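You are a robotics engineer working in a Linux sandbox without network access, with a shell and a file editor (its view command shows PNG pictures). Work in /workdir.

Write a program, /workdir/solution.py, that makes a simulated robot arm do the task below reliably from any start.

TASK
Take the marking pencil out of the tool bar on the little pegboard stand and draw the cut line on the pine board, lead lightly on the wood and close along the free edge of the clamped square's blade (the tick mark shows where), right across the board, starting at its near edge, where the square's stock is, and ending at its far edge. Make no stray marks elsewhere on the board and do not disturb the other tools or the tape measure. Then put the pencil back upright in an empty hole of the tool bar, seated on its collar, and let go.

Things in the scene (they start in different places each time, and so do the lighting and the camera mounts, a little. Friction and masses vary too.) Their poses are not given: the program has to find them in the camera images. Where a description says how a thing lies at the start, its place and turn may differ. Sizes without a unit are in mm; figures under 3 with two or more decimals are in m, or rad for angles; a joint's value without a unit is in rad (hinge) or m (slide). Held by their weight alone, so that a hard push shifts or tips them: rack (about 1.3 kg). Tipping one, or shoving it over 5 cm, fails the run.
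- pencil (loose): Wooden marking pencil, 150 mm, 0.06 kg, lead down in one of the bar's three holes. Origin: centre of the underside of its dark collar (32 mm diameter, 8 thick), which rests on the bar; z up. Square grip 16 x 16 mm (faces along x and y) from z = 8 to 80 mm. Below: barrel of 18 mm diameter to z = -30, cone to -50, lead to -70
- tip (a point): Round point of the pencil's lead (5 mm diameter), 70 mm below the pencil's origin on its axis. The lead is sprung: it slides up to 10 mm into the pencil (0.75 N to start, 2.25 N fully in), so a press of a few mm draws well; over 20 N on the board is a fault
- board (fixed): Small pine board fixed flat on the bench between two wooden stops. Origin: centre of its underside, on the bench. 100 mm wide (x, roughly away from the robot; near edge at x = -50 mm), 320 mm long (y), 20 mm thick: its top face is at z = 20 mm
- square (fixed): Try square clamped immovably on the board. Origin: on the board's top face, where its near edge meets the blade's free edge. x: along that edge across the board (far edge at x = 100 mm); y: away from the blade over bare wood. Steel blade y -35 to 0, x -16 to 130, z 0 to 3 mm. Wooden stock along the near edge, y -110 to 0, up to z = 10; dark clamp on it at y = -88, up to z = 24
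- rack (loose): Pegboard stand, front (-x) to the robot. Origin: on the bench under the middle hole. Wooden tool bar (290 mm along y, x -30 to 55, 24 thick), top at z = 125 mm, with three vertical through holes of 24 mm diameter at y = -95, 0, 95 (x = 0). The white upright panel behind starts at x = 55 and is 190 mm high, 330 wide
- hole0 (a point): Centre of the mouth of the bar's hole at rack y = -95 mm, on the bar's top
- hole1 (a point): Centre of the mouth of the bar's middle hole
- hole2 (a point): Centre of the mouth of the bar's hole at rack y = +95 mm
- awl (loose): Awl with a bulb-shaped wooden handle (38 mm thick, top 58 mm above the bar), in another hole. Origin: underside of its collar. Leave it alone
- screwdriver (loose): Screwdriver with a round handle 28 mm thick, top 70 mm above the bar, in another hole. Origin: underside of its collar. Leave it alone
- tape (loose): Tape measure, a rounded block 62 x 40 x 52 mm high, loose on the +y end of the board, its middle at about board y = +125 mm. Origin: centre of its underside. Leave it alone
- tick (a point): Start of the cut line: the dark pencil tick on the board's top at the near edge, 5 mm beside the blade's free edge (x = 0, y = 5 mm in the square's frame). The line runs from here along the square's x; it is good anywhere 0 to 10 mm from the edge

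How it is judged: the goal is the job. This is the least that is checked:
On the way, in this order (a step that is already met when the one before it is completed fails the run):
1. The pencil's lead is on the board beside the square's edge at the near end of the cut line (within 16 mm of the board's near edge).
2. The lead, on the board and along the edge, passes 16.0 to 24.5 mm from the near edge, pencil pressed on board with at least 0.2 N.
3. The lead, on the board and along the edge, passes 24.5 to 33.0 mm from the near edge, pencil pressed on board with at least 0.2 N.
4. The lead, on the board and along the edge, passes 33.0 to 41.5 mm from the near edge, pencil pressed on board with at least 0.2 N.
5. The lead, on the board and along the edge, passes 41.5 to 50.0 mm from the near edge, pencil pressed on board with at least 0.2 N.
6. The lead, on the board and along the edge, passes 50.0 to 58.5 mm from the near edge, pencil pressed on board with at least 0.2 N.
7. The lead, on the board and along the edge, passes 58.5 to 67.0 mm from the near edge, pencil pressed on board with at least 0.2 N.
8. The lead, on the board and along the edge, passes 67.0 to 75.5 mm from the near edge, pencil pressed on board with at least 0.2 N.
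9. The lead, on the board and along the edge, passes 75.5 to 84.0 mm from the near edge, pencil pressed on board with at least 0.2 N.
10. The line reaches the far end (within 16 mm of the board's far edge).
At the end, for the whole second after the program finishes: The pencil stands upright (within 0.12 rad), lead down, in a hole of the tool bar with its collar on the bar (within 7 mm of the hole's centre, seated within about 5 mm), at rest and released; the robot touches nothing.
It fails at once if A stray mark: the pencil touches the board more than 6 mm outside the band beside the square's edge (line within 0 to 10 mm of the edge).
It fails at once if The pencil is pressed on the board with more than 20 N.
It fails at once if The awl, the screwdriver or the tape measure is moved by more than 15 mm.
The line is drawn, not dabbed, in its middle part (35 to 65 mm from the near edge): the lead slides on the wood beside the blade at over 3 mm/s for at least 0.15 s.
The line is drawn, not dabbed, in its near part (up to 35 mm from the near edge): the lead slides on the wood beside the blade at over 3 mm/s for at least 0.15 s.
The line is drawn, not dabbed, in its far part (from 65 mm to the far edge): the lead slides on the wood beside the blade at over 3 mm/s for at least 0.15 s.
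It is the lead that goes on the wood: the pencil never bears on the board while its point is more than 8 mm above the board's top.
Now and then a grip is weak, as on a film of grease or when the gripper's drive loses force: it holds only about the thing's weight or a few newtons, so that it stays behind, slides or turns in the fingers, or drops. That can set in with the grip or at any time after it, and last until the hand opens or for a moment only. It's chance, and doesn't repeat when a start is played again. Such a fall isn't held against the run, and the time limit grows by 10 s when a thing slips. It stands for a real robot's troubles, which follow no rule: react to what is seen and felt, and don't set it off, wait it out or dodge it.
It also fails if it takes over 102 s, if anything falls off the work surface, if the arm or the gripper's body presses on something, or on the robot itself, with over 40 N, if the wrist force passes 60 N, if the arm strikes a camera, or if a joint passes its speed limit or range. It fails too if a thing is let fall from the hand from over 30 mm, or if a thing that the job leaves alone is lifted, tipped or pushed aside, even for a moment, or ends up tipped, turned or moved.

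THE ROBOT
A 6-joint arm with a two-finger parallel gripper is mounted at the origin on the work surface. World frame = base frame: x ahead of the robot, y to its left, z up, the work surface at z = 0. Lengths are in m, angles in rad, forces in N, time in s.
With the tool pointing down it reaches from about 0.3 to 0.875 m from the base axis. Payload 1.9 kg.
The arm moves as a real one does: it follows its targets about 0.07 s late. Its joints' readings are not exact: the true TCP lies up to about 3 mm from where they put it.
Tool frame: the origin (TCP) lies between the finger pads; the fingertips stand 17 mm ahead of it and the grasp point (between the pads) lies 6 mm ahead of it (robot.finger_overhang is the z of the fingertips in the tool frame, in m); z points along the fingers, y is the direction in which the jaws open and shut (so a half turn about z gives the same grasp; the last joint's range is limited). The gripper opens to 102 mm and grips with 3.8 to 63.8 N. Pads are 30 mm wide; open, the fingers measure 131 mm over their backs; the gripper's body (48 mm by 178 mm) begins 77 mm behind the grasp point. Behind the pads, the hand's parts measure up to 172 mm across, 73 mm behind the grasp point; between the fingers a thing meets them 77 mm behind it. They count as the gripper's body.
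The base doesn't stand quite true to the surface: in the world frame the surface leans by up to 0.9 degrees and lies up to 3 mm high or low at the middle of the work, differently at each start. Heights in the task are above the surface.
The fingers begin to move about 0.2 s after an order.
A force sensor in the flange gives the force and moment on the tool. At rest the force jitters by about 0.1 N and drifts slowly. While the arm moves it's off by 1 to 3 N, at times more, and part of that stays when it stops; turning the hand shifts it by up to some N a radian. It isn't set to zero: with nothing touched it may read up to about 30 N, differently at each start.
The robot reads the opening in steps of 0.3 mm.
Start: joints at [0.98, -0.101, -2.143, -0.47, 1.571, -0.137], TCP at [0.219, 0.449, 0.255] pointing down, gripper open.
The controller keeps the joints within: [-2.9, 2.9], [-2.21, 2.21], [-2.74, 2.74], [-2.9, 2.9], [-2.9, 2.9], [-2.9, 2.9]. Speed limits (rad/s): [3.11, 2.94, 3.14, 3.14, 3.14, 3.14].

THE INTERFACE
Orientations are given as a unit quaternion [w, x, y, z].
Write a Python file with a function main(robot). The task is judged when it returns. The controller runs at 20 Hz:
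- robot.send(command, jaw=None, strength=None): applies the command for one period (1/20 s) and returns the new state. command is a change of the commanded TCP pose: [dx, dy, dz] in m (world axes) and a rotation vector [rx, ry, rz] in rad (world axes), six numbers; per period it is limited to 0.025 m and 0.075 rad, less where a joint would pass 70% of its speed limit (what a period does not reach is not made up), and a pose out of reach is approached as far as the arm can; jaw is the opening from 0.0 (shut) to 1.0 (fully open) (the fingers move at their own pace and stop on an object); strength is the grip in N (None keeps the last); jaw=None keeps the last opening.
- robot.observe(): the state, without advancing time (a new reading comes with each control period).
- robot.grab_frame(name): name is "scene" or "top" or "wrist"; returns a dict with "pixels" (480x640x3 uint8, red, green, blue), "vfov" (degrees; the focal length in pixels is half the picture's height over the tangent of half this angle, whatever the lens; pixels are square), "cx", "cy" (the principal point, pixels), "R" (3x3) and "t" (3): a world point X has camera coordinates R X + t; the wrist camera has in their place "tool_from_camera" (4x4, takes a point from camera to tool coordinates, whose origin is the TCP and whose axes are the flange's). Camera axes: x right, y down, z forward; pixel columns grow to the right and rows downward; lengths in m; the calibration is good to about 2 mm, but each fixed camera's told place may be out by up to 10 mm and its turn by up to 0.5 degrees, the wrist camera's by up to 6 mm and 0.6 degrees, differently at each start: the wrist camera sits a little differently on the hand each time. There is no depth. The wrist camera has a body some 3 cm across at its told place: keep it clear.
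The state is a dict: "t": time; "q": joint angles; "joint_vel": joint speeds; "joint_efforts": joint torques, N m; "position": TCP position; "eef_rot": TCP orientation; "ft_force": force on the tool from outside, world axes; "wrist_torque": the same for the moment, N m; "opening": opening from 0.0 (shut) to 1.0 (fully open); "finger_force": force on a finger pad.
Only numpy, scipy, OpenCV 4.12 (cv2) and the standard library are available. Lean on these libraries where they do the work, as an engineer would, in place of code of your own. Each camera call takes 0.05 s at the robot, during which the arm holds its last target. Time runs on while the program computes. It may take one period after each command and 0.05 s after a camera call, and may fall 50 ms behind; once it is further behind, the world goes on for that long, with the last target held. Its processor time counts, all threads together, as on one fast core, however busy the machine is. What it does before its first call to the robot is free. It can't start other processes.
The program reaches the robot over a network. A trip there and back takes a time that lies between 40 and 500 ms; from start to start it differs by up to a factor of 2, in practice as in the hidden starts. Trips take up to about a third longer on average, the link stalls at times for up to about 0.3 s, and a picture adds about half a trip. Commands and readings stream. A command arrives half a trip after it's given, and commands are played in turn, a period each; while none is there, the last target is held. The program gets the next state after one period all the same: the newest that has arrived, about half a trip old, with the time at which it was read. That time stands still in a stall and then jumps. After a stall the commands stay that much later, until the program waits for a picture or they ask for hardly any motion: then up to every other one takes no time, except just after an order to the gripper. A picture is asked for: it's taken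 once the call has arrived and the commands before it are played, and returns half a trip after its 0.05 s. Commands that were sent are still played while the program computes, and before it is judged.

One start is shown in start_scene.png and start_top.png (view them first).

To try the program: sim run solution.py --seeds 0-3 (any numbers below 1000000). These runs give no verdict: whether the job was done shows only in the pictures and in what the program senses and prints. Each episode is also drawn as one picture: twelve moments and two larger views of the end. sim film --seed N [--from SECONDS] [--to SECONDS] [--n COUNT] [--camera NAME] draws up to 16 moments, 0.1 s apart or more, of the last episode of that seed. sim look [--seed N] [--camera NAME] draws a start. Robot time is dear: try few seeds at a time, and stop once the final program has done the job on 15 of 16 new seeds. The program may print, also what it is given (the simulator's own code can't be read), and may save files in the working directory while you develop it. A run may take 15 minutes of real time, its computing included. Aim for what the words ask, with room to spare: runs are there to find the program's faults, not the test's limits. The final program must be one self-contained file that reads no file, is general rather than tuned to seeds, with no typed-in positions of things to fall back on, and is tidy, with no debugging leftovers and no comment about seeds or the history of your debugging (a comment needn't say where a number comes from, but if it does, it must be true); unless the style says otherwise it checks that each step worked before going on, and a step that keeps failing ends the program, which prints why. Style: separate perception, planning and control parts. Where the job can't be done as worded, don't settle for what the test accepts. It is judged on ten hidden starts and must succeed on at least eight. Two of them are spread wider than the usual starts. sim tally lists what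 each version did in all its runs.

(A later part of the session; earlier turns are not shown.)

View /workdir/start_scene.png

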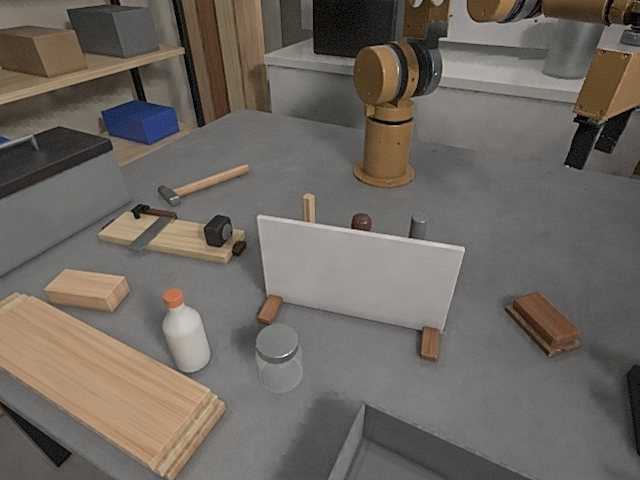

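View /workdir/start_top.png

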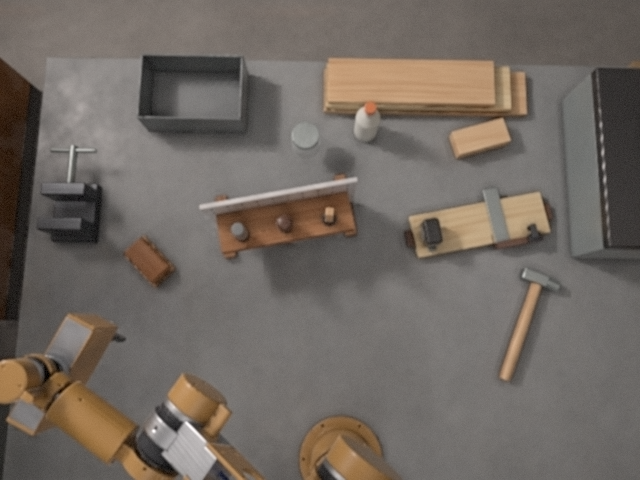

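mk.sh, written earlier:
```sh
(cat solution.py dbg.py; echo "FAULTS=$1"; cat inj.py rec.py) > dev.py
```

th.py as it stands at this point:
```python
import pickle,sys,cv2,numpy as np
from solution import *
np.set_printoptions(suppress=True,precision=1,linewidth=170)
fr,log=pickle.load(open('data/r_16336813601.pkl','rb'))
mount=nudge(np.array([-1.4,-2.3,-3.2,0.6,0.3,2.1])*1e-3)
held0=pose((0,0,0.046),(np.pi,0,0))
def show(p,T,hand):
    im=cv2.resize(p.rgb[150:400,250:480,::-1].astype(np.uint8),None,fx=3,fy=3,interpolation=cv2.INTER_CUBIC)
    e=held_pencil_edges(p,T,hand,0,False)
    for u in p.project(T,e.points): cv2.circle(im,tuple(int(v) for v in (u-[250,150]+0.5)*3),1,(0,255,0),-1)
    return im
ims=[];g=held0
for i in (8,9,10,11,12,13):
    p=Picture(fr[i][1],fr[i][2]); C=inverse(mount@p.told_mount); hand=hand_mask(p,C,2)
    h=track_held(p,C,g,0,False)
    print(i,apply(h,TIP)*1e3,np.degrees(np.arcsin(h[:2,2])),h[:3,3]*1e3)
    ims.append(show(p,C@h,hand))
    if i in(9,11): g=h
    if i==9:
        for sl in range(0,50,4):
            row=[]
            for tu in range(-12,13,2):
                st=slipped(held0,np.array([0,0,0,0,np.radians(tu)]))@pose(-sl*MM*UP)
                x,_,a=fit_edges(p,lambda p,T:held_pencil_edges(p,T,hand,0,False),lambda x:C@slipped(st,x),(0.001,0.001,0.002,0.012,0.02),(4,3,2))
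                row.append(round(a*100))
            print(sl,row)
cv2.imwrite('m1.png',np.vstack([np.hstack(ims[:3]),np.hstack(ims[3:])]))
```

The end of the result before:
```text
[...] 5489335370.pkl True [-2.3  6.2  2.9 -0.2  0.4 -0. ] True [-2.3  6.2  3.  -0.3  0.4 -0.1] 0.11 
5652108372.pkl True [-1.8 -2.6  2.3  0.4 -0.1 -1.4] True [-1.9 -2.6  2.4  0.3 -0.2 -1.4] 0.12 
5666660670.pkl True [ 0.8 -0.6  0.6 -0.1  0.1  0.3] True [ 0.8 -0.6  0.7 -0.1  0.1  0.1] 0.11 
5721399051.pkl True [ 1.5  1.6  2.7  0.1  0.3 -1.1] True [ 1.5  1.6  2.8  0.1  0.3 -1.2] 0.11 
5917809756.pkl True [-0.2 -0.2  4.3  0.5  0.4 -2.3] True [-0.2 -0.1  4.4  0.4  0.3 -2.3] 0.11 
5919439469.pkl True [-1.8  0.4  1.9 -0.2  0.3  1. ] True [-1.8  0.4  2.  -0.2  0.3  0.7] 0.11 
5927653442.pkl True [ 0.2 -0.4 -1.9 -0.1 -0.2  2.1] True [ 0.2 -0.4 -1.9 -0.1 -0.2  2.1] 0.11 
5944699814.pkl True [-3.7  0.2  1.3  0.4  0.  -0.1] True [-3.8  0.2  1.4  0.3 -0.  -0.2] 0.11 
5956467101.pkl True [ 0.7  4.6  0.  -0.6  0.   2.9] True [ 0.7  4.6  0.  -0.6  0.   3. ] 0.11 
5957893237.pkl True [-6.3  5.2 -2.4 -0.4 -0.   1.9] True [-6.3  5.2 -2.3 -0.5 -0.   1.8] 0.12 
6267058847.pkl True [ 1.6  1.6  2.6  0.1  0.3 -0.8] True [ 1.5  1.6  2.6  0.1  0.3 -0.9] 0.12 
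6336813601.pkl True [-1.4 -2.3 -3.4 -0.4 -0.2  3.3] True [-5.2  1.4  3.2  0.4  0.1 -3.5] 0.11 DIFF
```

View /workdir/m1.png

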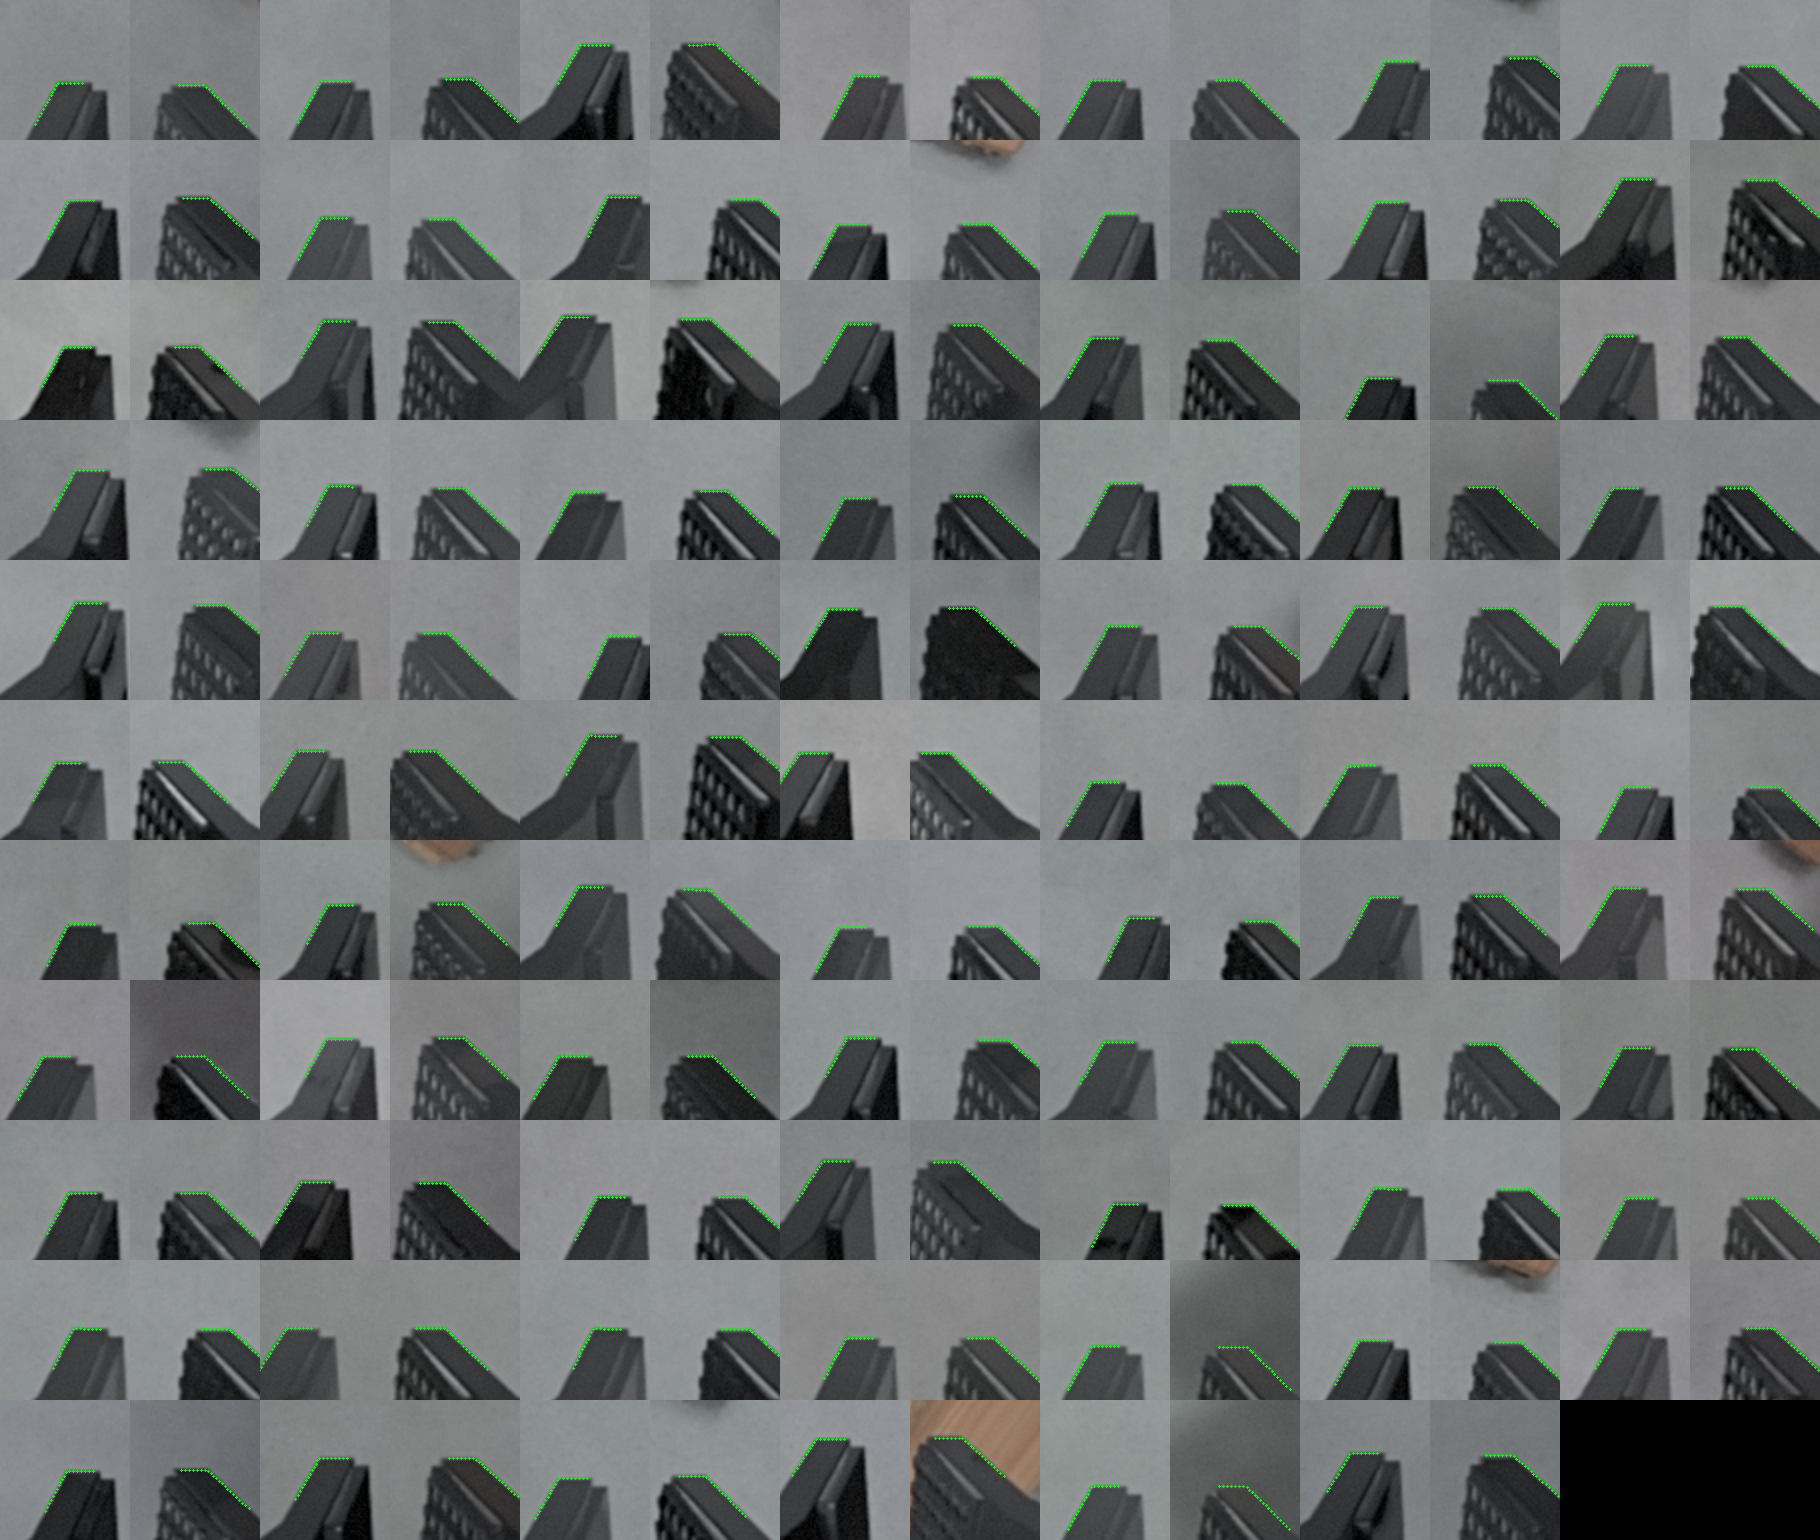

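```bash
cd /workdir && sed -i 's/\[-1.4,-2.3,-3.2,0.6,0.3,2.1\]/[-5.2,1.4,3.2,0.4,0.1,-3.5]/; s/if i==9:/if 0:/' th.py && python3 th.py; sh mk.sh "[('carry_to_board',1,48,'slide'),('carry_to_rack',1,25,'drop')]" && sim run dev.py --seeds 17 | grep -v -e picture | cut -c1-170 | tail -70; sim tally | tail -2
```

View /workdir/m1.png

```text
8 [ -3.4   1.7 119.7] [ 0.8 -0.9] [-2.4  0.6 49.7]
9 [ -4.    1.8 133.7] [ 0.5 -0.7] [-3.4  1.  63.7]
10 [ -4.    1.8 133.6] [ 0.5 -0.7] [-3.4  1.  63.6]
11 [-23.6   1.9 132.1] [11.1 -0.7] [-10.1   1.1  63.4]
12 [-23.7   1.7 131.9] [11.2 -0.6] [-10.1   1.   63.3]
13 [-23.6   0.3 131.9] [11.2 -0.1] [-10.    0.2  63.2]
seed 17: ran (90.04 s, 6.15 s of it while the program computed)
  peaks (forces smoothed over 0.04 s; joint_speed as a share of its limit): {'wrist_N': 9.33, 'joint_speed': 0.5}
  printed:
      3.0 identify 0.89 
      5.6 identify 1.0 
      9.6 find_standing_pencil (True, 2, array([ 0.3, -0.5,  0. ]), array([-5.2,  1.4,  3.1,  1.6,  0.7,  0.6]), [1.0, 0.85]) 
      9.6 survey_scene  
    The pencil has slipped: its point moved 17 mm.
    The gripper has lost force.
     13.7 check_grip (array([ -0. ,   0.2, 133.2]), 5) 0.74
     16.7 check_grip (array([  0.9,   0.3, 116.2]), 40) 0.78
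     16.7 take_hold (True, array([ -0. ,   0. , -14.5])) 
     18.3 check_grip (array([  0.6,   0.6, 116.4]), 40) 0.7
     18.3 take_pencil  
       INJECT 20.7333 0.1715686274509804
       INJECT 20.7833 0.0
    The pencil has slipped: its point moved 14 mm.
     22.1 check_grip (array([  0.4,  -0.5, 129.6]), 40) 0.74
     23.7 check_grip (array([  0.2,   0.3, 131.3]), 40) 0.73
    Taking a new grip with the pencil standing on the line.
     25.6 check_grip (array([ -0. ,   0.3, 129.3]), 40) 0.68
     25.6 regrip  
     26.5 check_grip (array([ -0.3,   0.4, 129.6]), 40) 0.75
    Going on with the line from 2 mm.
     27.3 check_grip (array([ -0.2,   0.5, 129.5]), 40) 0.77
          contact 0.9 step 1.04 other 0.51
     30.3 check_grip (array([ -0.1,   0.3, 130. ]), 40) 0.71
          seen [2.5 5. ]
     31.9 check_grip (array([ -0.1,   0.4, 130. ]), 40) 0.65
          seen [26.5  5.2]
     33.5 check_grip (array([ -0.1,   0.3, 129.8]), 40) 0.7
          seen [50.5  5.1]
     35.1 check_grip (array([ -0.1,   0.4, 129.9]), 40) 0.7
          seen [74.4  5. ]
     36.8 check_grip (array([ -0.1,   0.3, 129.8]), 40) 0.68
          seen [98.7  5.1]
          contact 1.4 step 0.83 other 0.34
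     39.3 check_grip (array([ -0.2,   0.1, 129.7]), 40) 0.66
       INJECT 40.6333 0.2941176470588235
       INJECT 41.0333 0.0
    The pencil has dropped from the hand.
     44.7 find_standing_pencil (False, 2, array([ 1.8, -1.4,  0. ]), array([-5.2,  1.4,  3.1,  2.6,  0.3,  0.9]), [1.0, 0.39]) 
     50.0 find_fallen_pencil (True, array([344.4, -88.1,  12.9]), array([-29.2,  95.2,  -8.8]), np.float64(-3.9)) 
     57.4 check_grip (array([123.3,  -0.8, -34.2]), 38) 0.51
     57.4 take_hold (True, array([ 16. ,  16.8, -75.4])) 
     57.4 pick_fallen (True, array([345.8, -87. ,  13.8]), array([-28.7,  95.4,  -8.8]), np.float64(-3.9)) 
     62.8 relay_pencil (True, array([ 324.8, -100.5,   12.1]), array([29.6, 95.5,  0. ]), np.float64(-3.9)) 
     70.4 check_grip (array([76.3, -0.4, 95.1]), 40) 0.85
     70.4 take_hold (True, array([ -48.3,   12.9, -105. ])) 
     70.4 pick_fallen (True, array([ 322.7, -105.1,    9.3]), array([ 25.7,  96. , -11.3]), np.float64(-3.9)) 
     77.0 check_grip (array([76.4, -0.3, 95.4]), 40) 0.5
     78.8 check_grip (array([76.4, -0.3, 95.5]), 40) 0.51
     85.4 put_back  
     88.1 find_standing_pencil (True, 2, array([0.2, 1.7, 0. ]), array([-5.2,  1.4,  3.1,  2.1,  0.3,  0.8]), [1.0, 0.86]) 
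     88.1 recover_pencil  
     88.5 find_standing_pencil (True, 2, array([0.2, 1.8, 0.2]), array([-5.2,  1.4,  3.2,  1.9,  0.4,  0.8]), [1.0, 0.89]) 
    Done: the line is drawn and the pencil is back in its hole.
    saved data/r_16737996993.pkl
1 run
version 17, dev.py: 1 runs, on seeds 17; peak wrist force 9 N, highest fall 94 mm, largest shift of a thing to be left alone 0 mm
The program as it stands hasn't run.
```

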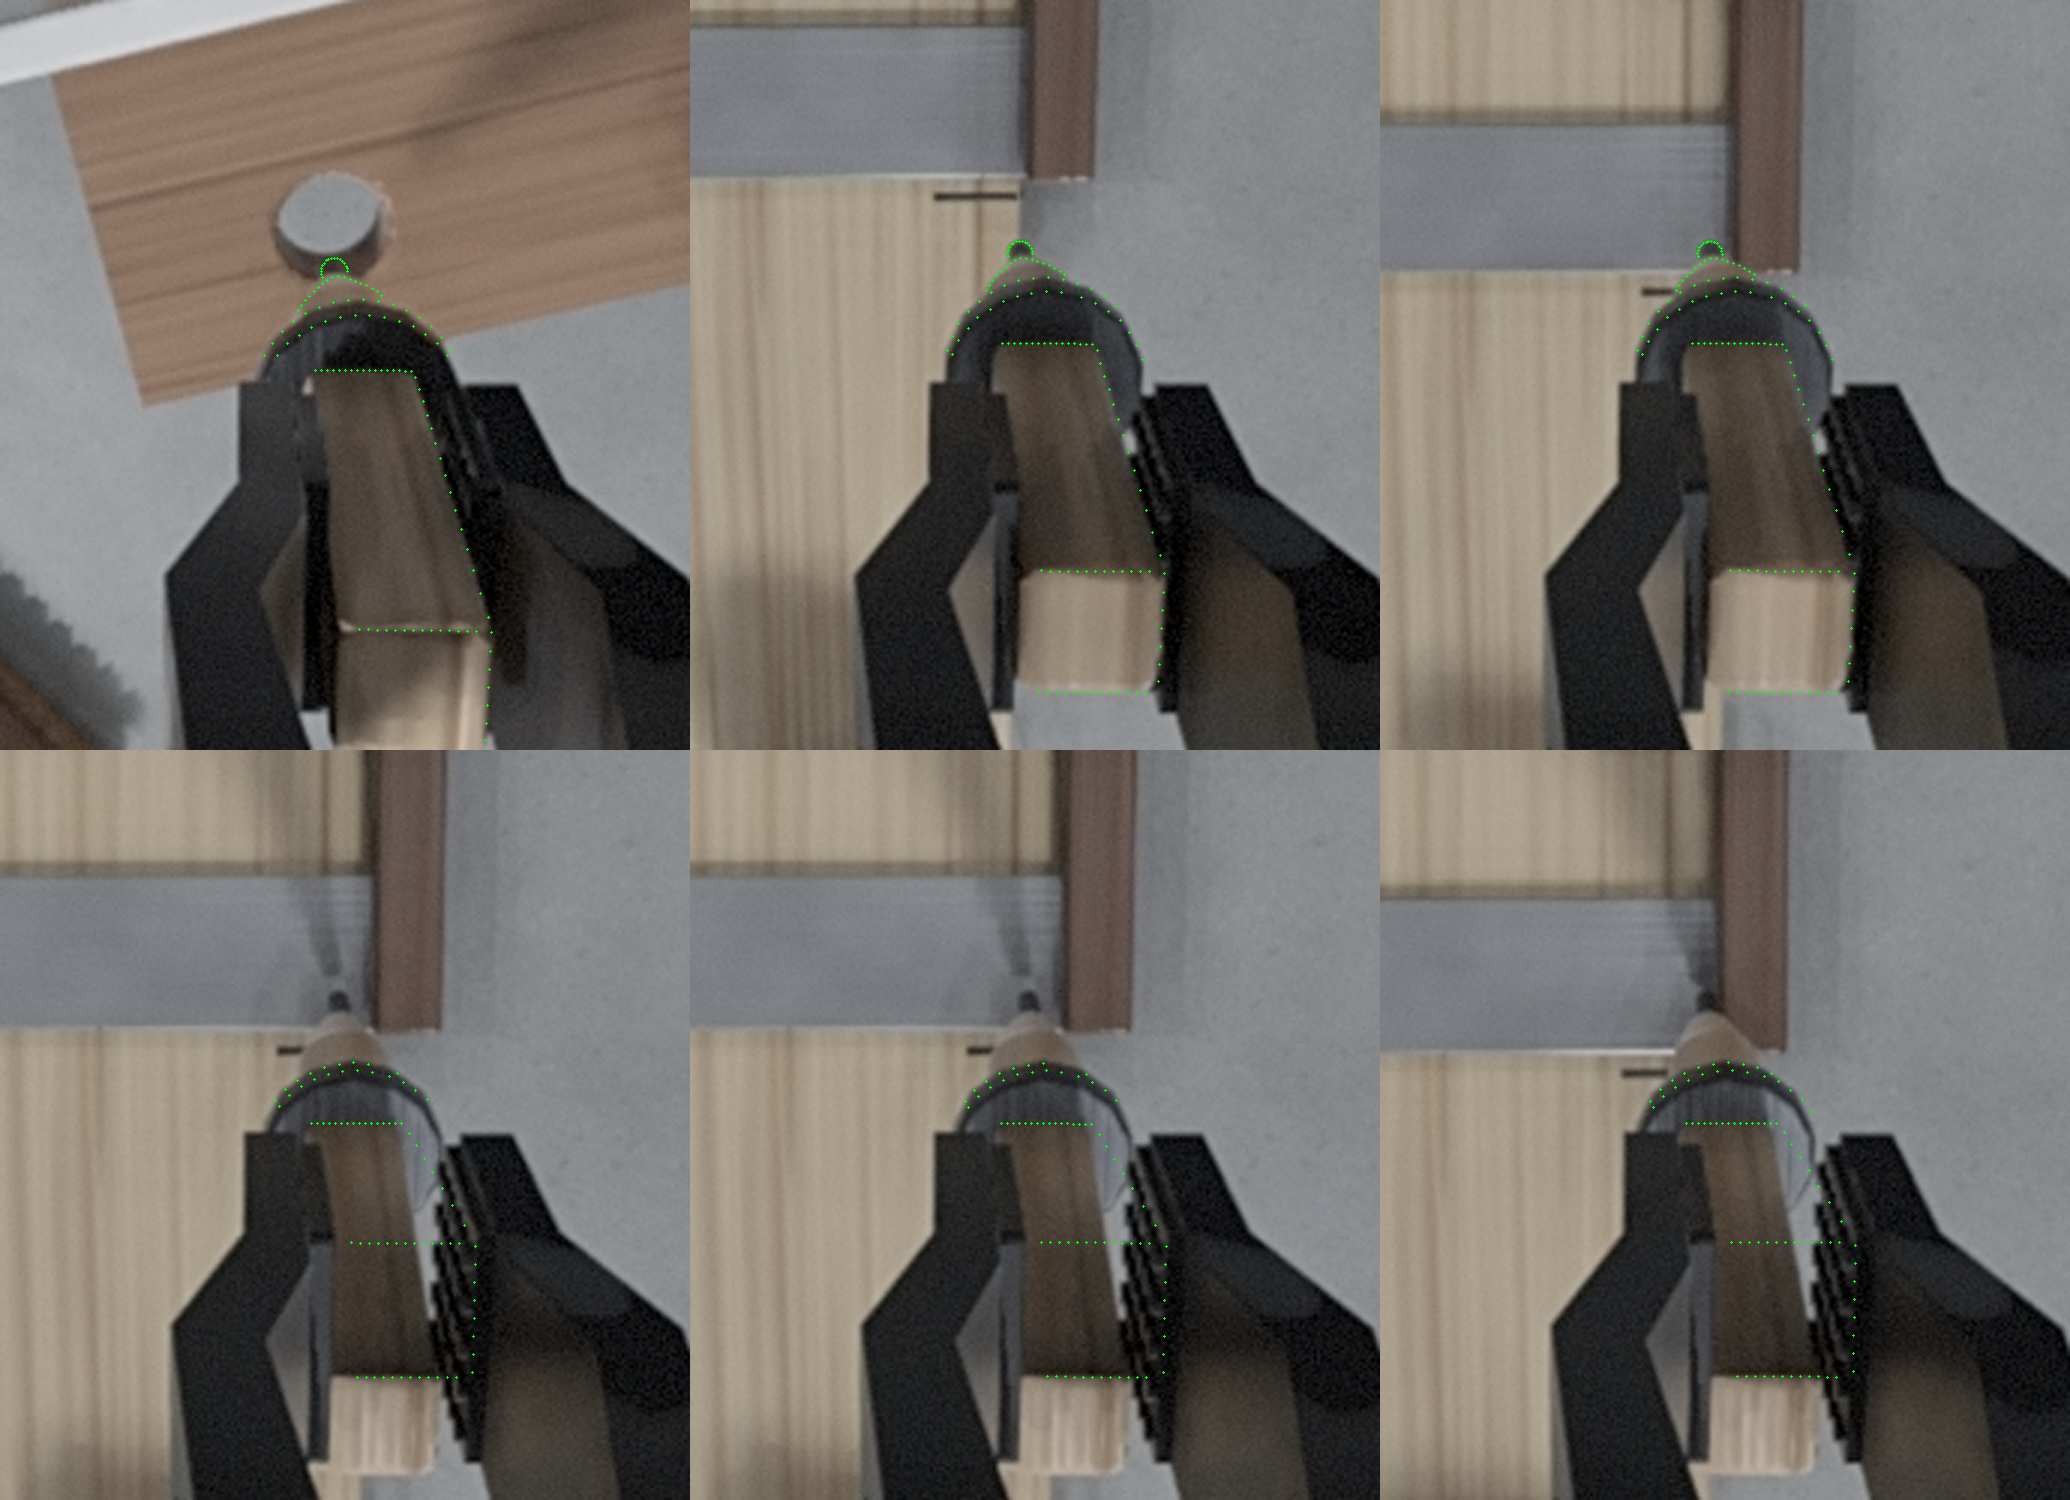

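```bash
cd /workdir && awk 'length>120' solution.py; sim run solution.py --seeds 30-33; sim tally | tail -1
```

```text
seed 30: ran (46.68 s, 1.62 s of it while the program computed)
  peaks (forces smoothed over 0.04 s; joint_speed as a share of its limit): {'wrist_N': 2.13, 'joint_speed': 0.32}
  printed:
    The gripper has lost force.
    Done: the line is drawn and the pencil is back in its hole.
seed 31: ran (50.78 s, 1.65 s of it while the program computed)
  peaks (forces smoothed over 0.04 s; joint_speed as a share of its limit): {'wrist_N': 2.27, 'joint_speed': 0.3}
  printed:
    The board was not felt where it should be.
    Going on with the line from 2 mm.
    Done: the line is drawn and the pencil is back in its hole.
seed 32: ran (44.18 s, 1.52 s of it while the program computed)
  peaks (forces smoothed over 0.04 s; joint_speed as a share of its limit): {'wrist_N': 1.29, 'joint_speed': 0.26}
  printed:
    Done: the line is drawn and the pencil is back in its hole.
seed 33: ran (48.96 s, 1.65 s of it while the program computed)
  peaks (forces smoothed over 0.04 s; joint_speed as a share of its limit): {'wrist_N': 3.84, 'joint_speed': 0.26}
  printed:
    The gripper has lost force.
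    Done: the line is drawn and the pencil is back in its hole.
seed 30 drawn, picture: /workdir/pics/film_34_30.png
seed 31 drawn, picture: /workdir/pics/film_34_31.png
seed 32 drawn, picture: /workdir/pics/film_34_32.png
seed 33 drawn, picture: /workdir/pics/film_34_33.png
4 run
version 18, solution.py as it stands: 4 runs, on seeds 30-33; peak wrist force 4 N, highest fall 0 mm, largest shift of a thing to be left alone 0 mm
```

View /workdir/pics/film_34_31.png

```bash
cd /workdir && sim film --seed 31 --from 19 --to 42 --n 16 --camera wrist
```

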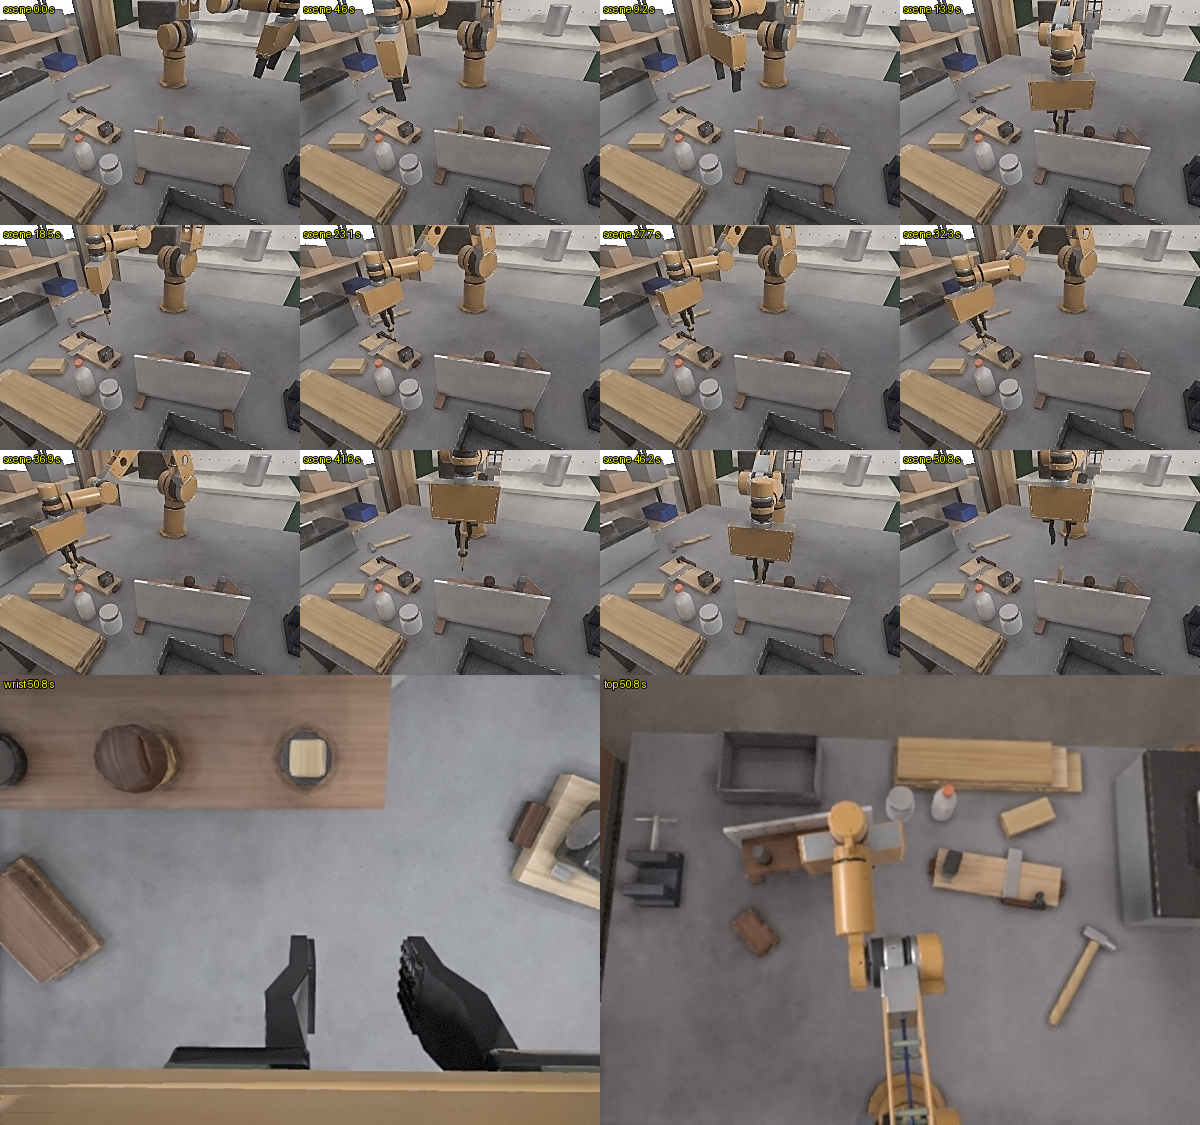

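```text
picture: /workdir/pics/part_5_31.png
```

View /workdir/pics/part_5_31.png

```bash
cd /workdir && sim run solution.py --seeds 34-37; sim tally | tail -1
```

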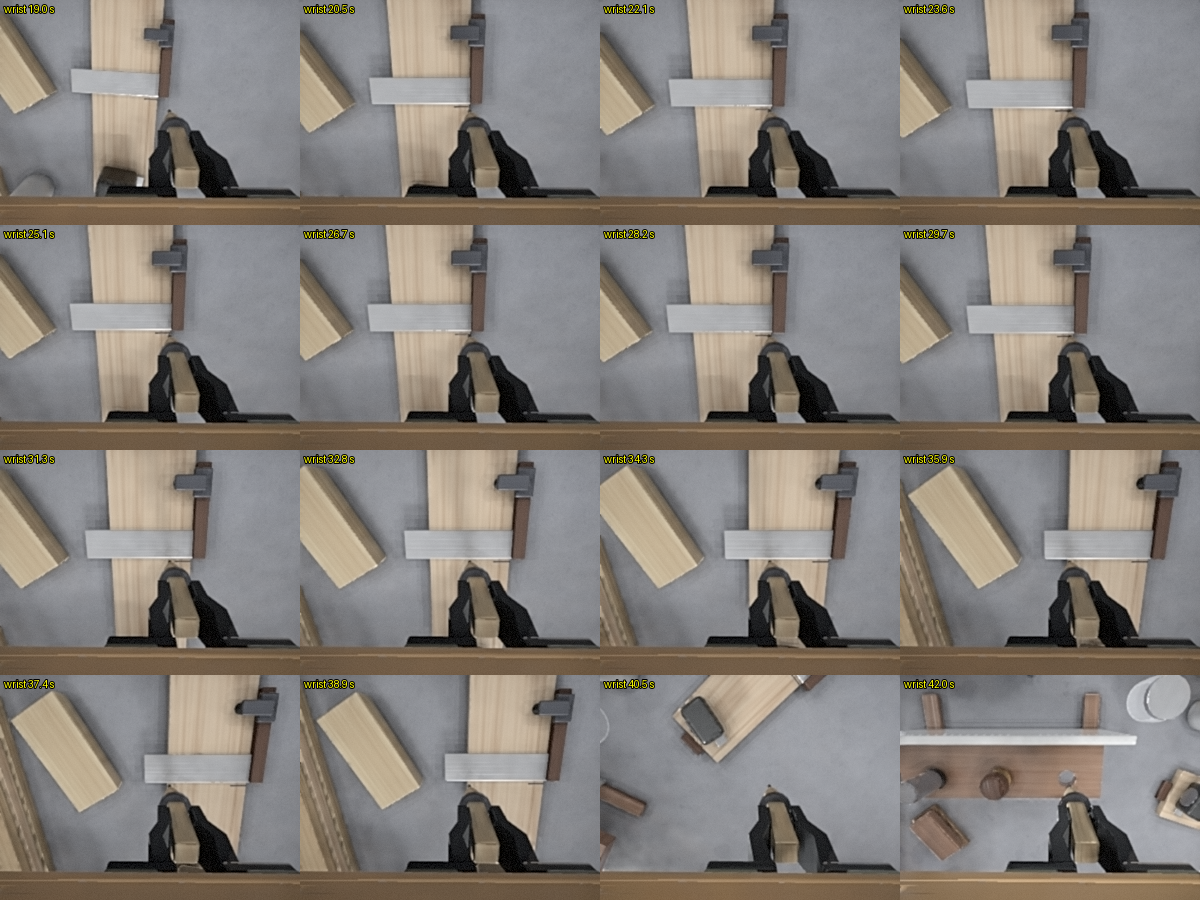

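```text
seed 34: ran (46.18 s, 1.57 s of it while the program computed)
  peaks (forces smoothed over 0.04 s; joint_speed as a share of its limit): {'wrist_N': 2.74, 'joint_speed': 0.31}
  printed:
    Done: the line is drawn and the pencil is back in its hole.
seed 35: ran (47.73 s, 1.5 s of it while the program computed)
  peaks (forces smoothed over 0.04 s; joint_speed as a share of its limit): {'wrist_N': 1.43, 'joint_speed': 0.23}
  printed:
    The gripper has lost force.
    Done: the line is drawn and the pencil is back in its hole.
seed 36: ran (46.95 s, 1.48 s of it while the program computed)
  peaks (forces smoothed over 0.04 s; joint_speed as a share of its limit): {'wrist_N': 1.12, 'joint_speed': 0.29}
  printed:
    Done: the line is drawn and the pencil is back in its hole.
seed 37: ran (46.34 s, 1.52 s of it while the program computed)
  peaks (forces smoothed over 0.04 s; joint_speed as a share of its limit): {'wrist_N': 1.29, 'joint_speed': 0.26}
  printed:
    Done: the line is drawn and the pencil is back in its hole.
seed 34 drawn, picture: /workdir/pics/film_38_34.png
seed 35 drawn, picture: /workdir/pics/film_38_35.png
seed 36 drawn, picture: /workdir/pics/film_38_36.png
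seed 37 drawn, picture: /workdir/pics/film_38_37.png
4 run
version 18, solution.py as it stands: 8 runs, on seeds 30-37; peak wrist force 4 N, highest fall 0 mm, largest shift of a thing to be left alone 0 mm
```

```bash
cd /workdir && sim run solution.py --seeds 38-41; sim tally | tail -1
```

```text
seed 38: ran (46.15 s, 1.61 s of it while the program computed)
  peaks (forces smoothed over 0.04 s; joint_speed as a share of its limit): {'wrist_N': 3.4, 'joint_speed': 0.35}
  printed:
    Done: the line is drawn and the pencil is back in its hole.
seed 39: ran (44.93 s, 2.44 s of it while the program computed)
  peaks (forces smoothed over 0.04 s; joint_speed as a share of its limit): {'wrist_N': 6.51, 'joint_speed': 0.35}
  printed:
    Done: the line is drawn and the pencil is back in its hole.
seed 40: ran (45.88 s, 1.6 s of it while the program computed)
  peaks (forces smoothed over 0.04 s; joint_speed as a share of its limit): {'wrist_N': 7.74, 'joint_speed': 0.27}
  printed:
    Done: the line is drawn and the pencil is back in its hole.
seed 41: ran (43.5 s, 1.52 s of it while the program computed)
  peaks (forces smoothed over 0.04 s; joint_speed as a share of its limit): {'wrist_N': 1.42, 'joint_speed': 0.28}
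  printed:
    Done: the line is drawn and the pencil is back in its hole.
seed 38 drawn, picture: /workdir/pics/film_42_38.png
seed 39 drawn, picture: /workdir/pics/film_42_39.png
seed 40 drawn, picture: /workdir/pics/film_42_40.png
seed 41 drawn, picture: /workdir/pics/film_42_41.png
4 run
version 18, solution.py as it stands: 12 runs, on seeds 30-41; peak wrist force 8 N, highest fall 0 mm, largest shift of a thing to be left alone 0 mm
```

```bash
cd /workdir && sim run solution.py --seeds 42-45; sim tally | tail -1; python3 - <<'E'
import glob,cv2,numpy as np
ims=[]
for s in range(30,46):
    f=max(glob.glob(f'/workdir/pics/film_*_{s}.png'),key=lambda x:int(x.split('_')[1]))
    a=cv2.imread(f)[675:]
    a=np.hstack([a[:200,100:500],cv2.resize(a[30:330,680:1130],(300,200))]).copy(); cv2.putText(a,str(s),(5,190),0,0.8,(0,255,255),2); ims.append(a)
ims+= [0*ims[0]]*2
cv2.imwrite('/workdir/m1.png',np.vstack([np.hstack(ims[i:i+3]) for i in range(0,18,3)]))
E
```

View /workdir/m1.png

```text
seed 42: ran (44.88 s, 1.49 s of it while the program computed)
  peaks (forces smoothed over 0.04 s; joint_speed as a share of its limit): {'wrist_N': 2.89, 'joint_speed': 0.25}
  printed:
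    Done: the line is drawn and the pencil is back in its hole.
seed 43: ran (43.29 s, 1.45 s of it while the program computed)
  peaks (forces smoothed over 0.04 s; joint_speed as a share of its limit): {'wrist_N': 1.23, 'joint_speed': 0.29}
  printed:
    Done: the line is drawn and the pencil is back in its hole.
seed 44: ran (46.73 s, 2.01 s of it while the program computed)
  peaks (forces smoothed over 0.04 s; joint_speed as a share of its limit): {'wrist_N': 1.44, 'joint_speed': 0.27}
  printed:
    Done: the line is drawn and the pencil is back in its hole.
seed 45: ran (42.87 s, 1.49 s of it while the program computed)
  peaks (forces smoothed over 0.04 s; joint_speed as a share of its limit): {'wrist_N': 1.48, 'joint_speed': 0.36}
  printed:
    Done: the line is drawn and the pencil is back in its hole.
seed 42 drawn, picture: /workdir/pics/film_46_42.png
seed 43 drawn, picture: /workdir/pics/film_46_43.png
seed 44 drawn, picture: /workdir/pics/film_46_44.png
seed 45 drawn, picture: /workdir/pics/film_46_45.png
4 run
version 18, solution.py as it stands: 16 runs, on seeds 30-45; peak wrist force 8 N, highest fall 0 mm, largest shift of a thing to be left alone 0 mm
```

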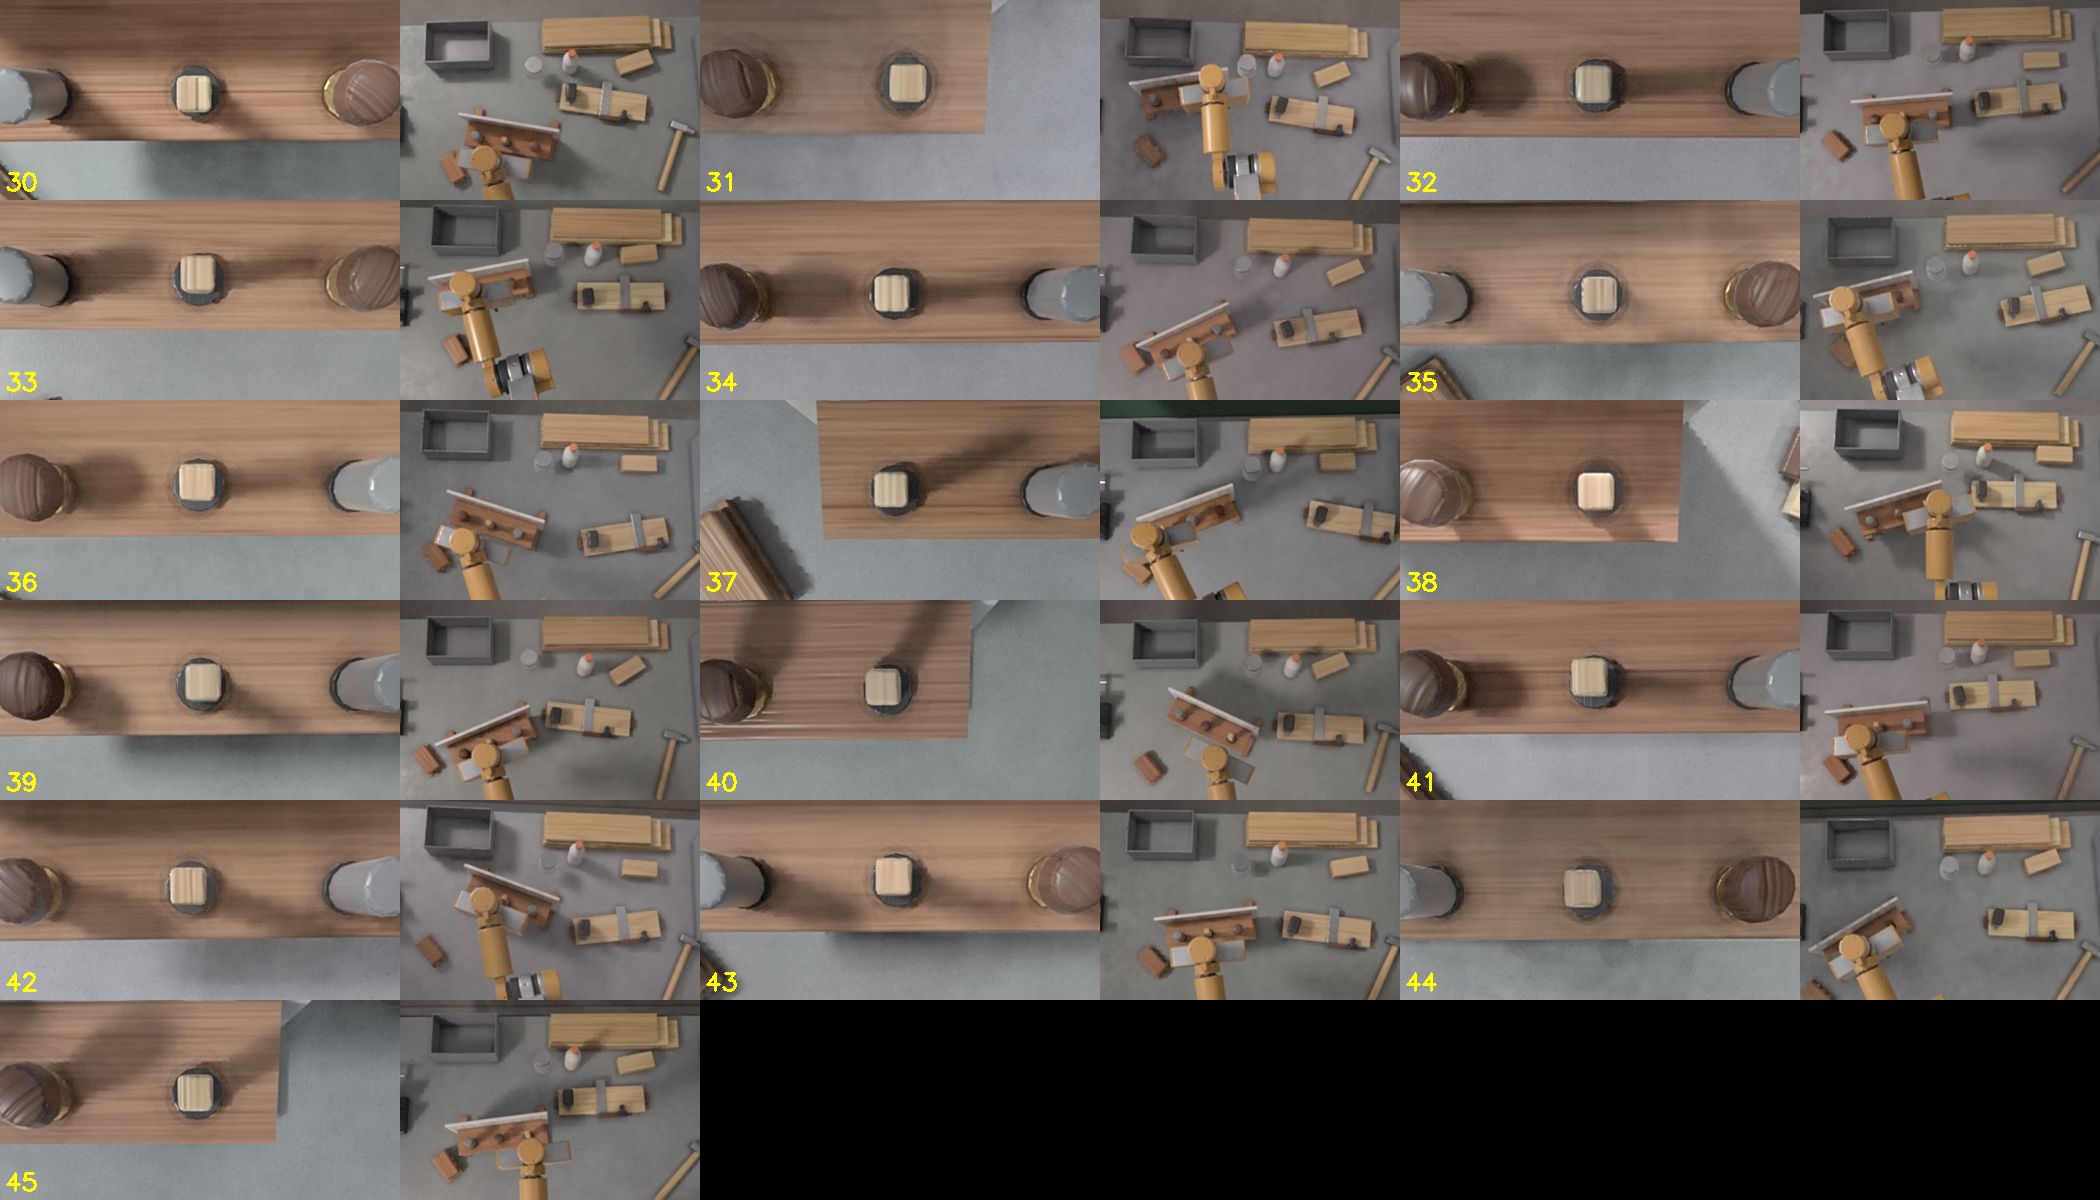

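```bash
cd /workdir && f=$(sim film --seed 40 --from 20 --to 44 --n 16 --camera wrist | awk '{print $2}'); cp $f m2.png; grep -n -i -E 'seed|debug|open\(|pickle|TODO' solution.py; sim tally | tail -6
```

View /workdir/m2.png

```text
version 13, dev.py: 1 runs, on seeds 16; peak wrist force 61 N, highest fall 100 mm, largest shift of a thing to be left alone 0 mm
version 14, dev.py: 6 runs, on seeds 20-25; peak wrist force 3 N, highest fall 0 mm, largest shift of a thing to be left alone 0 mm
version 15, dev.py: 1 runs, on seeds 16; peak wrist force 6 N, highest fall 80 mm, largest shift of a thing to be left alone 0 mm
version 16, dev.py: 1 runs, on seeds 17; peak wrist force 10 N, highest fall 19 mm, largest shift of a thing to be left alone 0 mm
version 17, dev.py: 1 runs, on seeds 17; peak wrist force 9 N, highest fall 94 mm, largest shift of a thing to be left alone 0 mm
version 18, solution.py as it stands: 16 runs, on seeds 30-45; peak wrist force 8 N, highest fall 0 mm, largest shift of a thing to be left alone 0 mm
```

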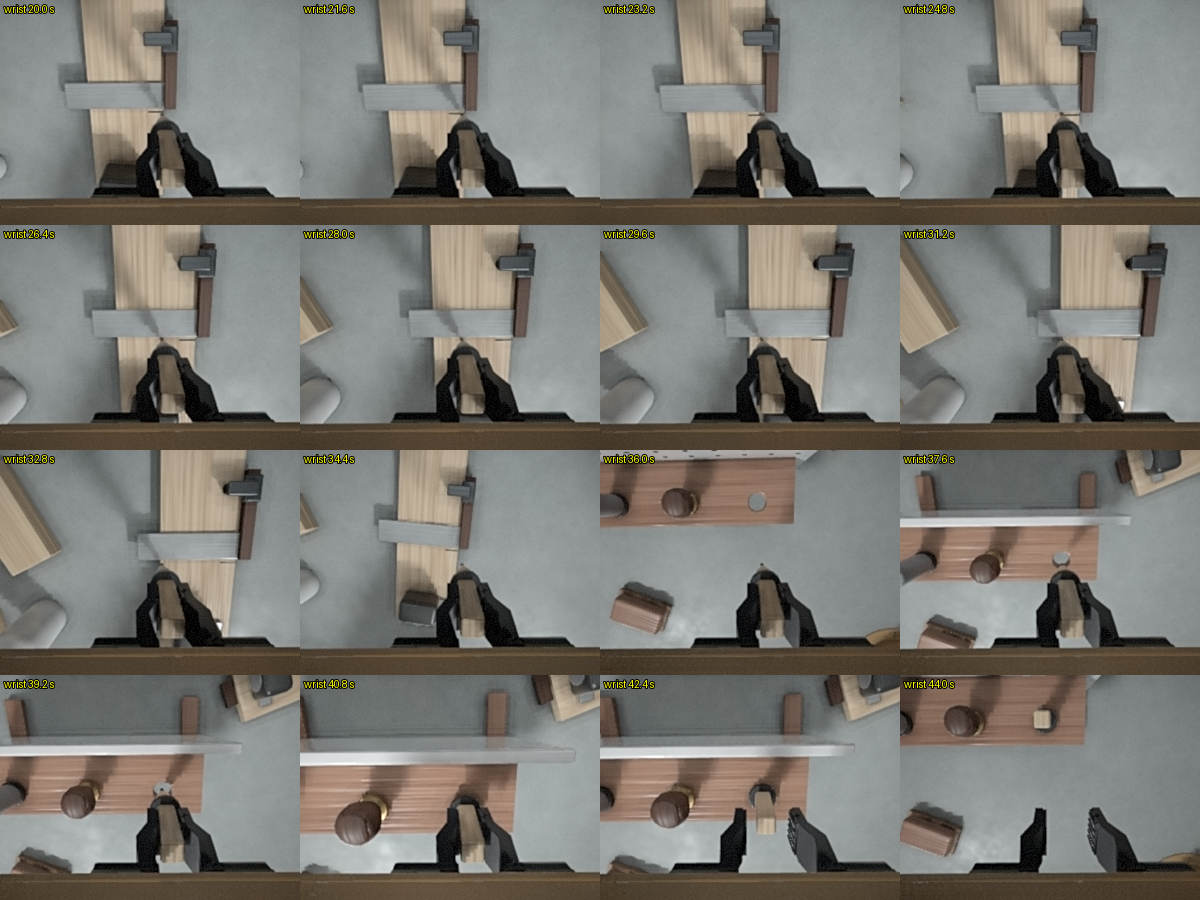

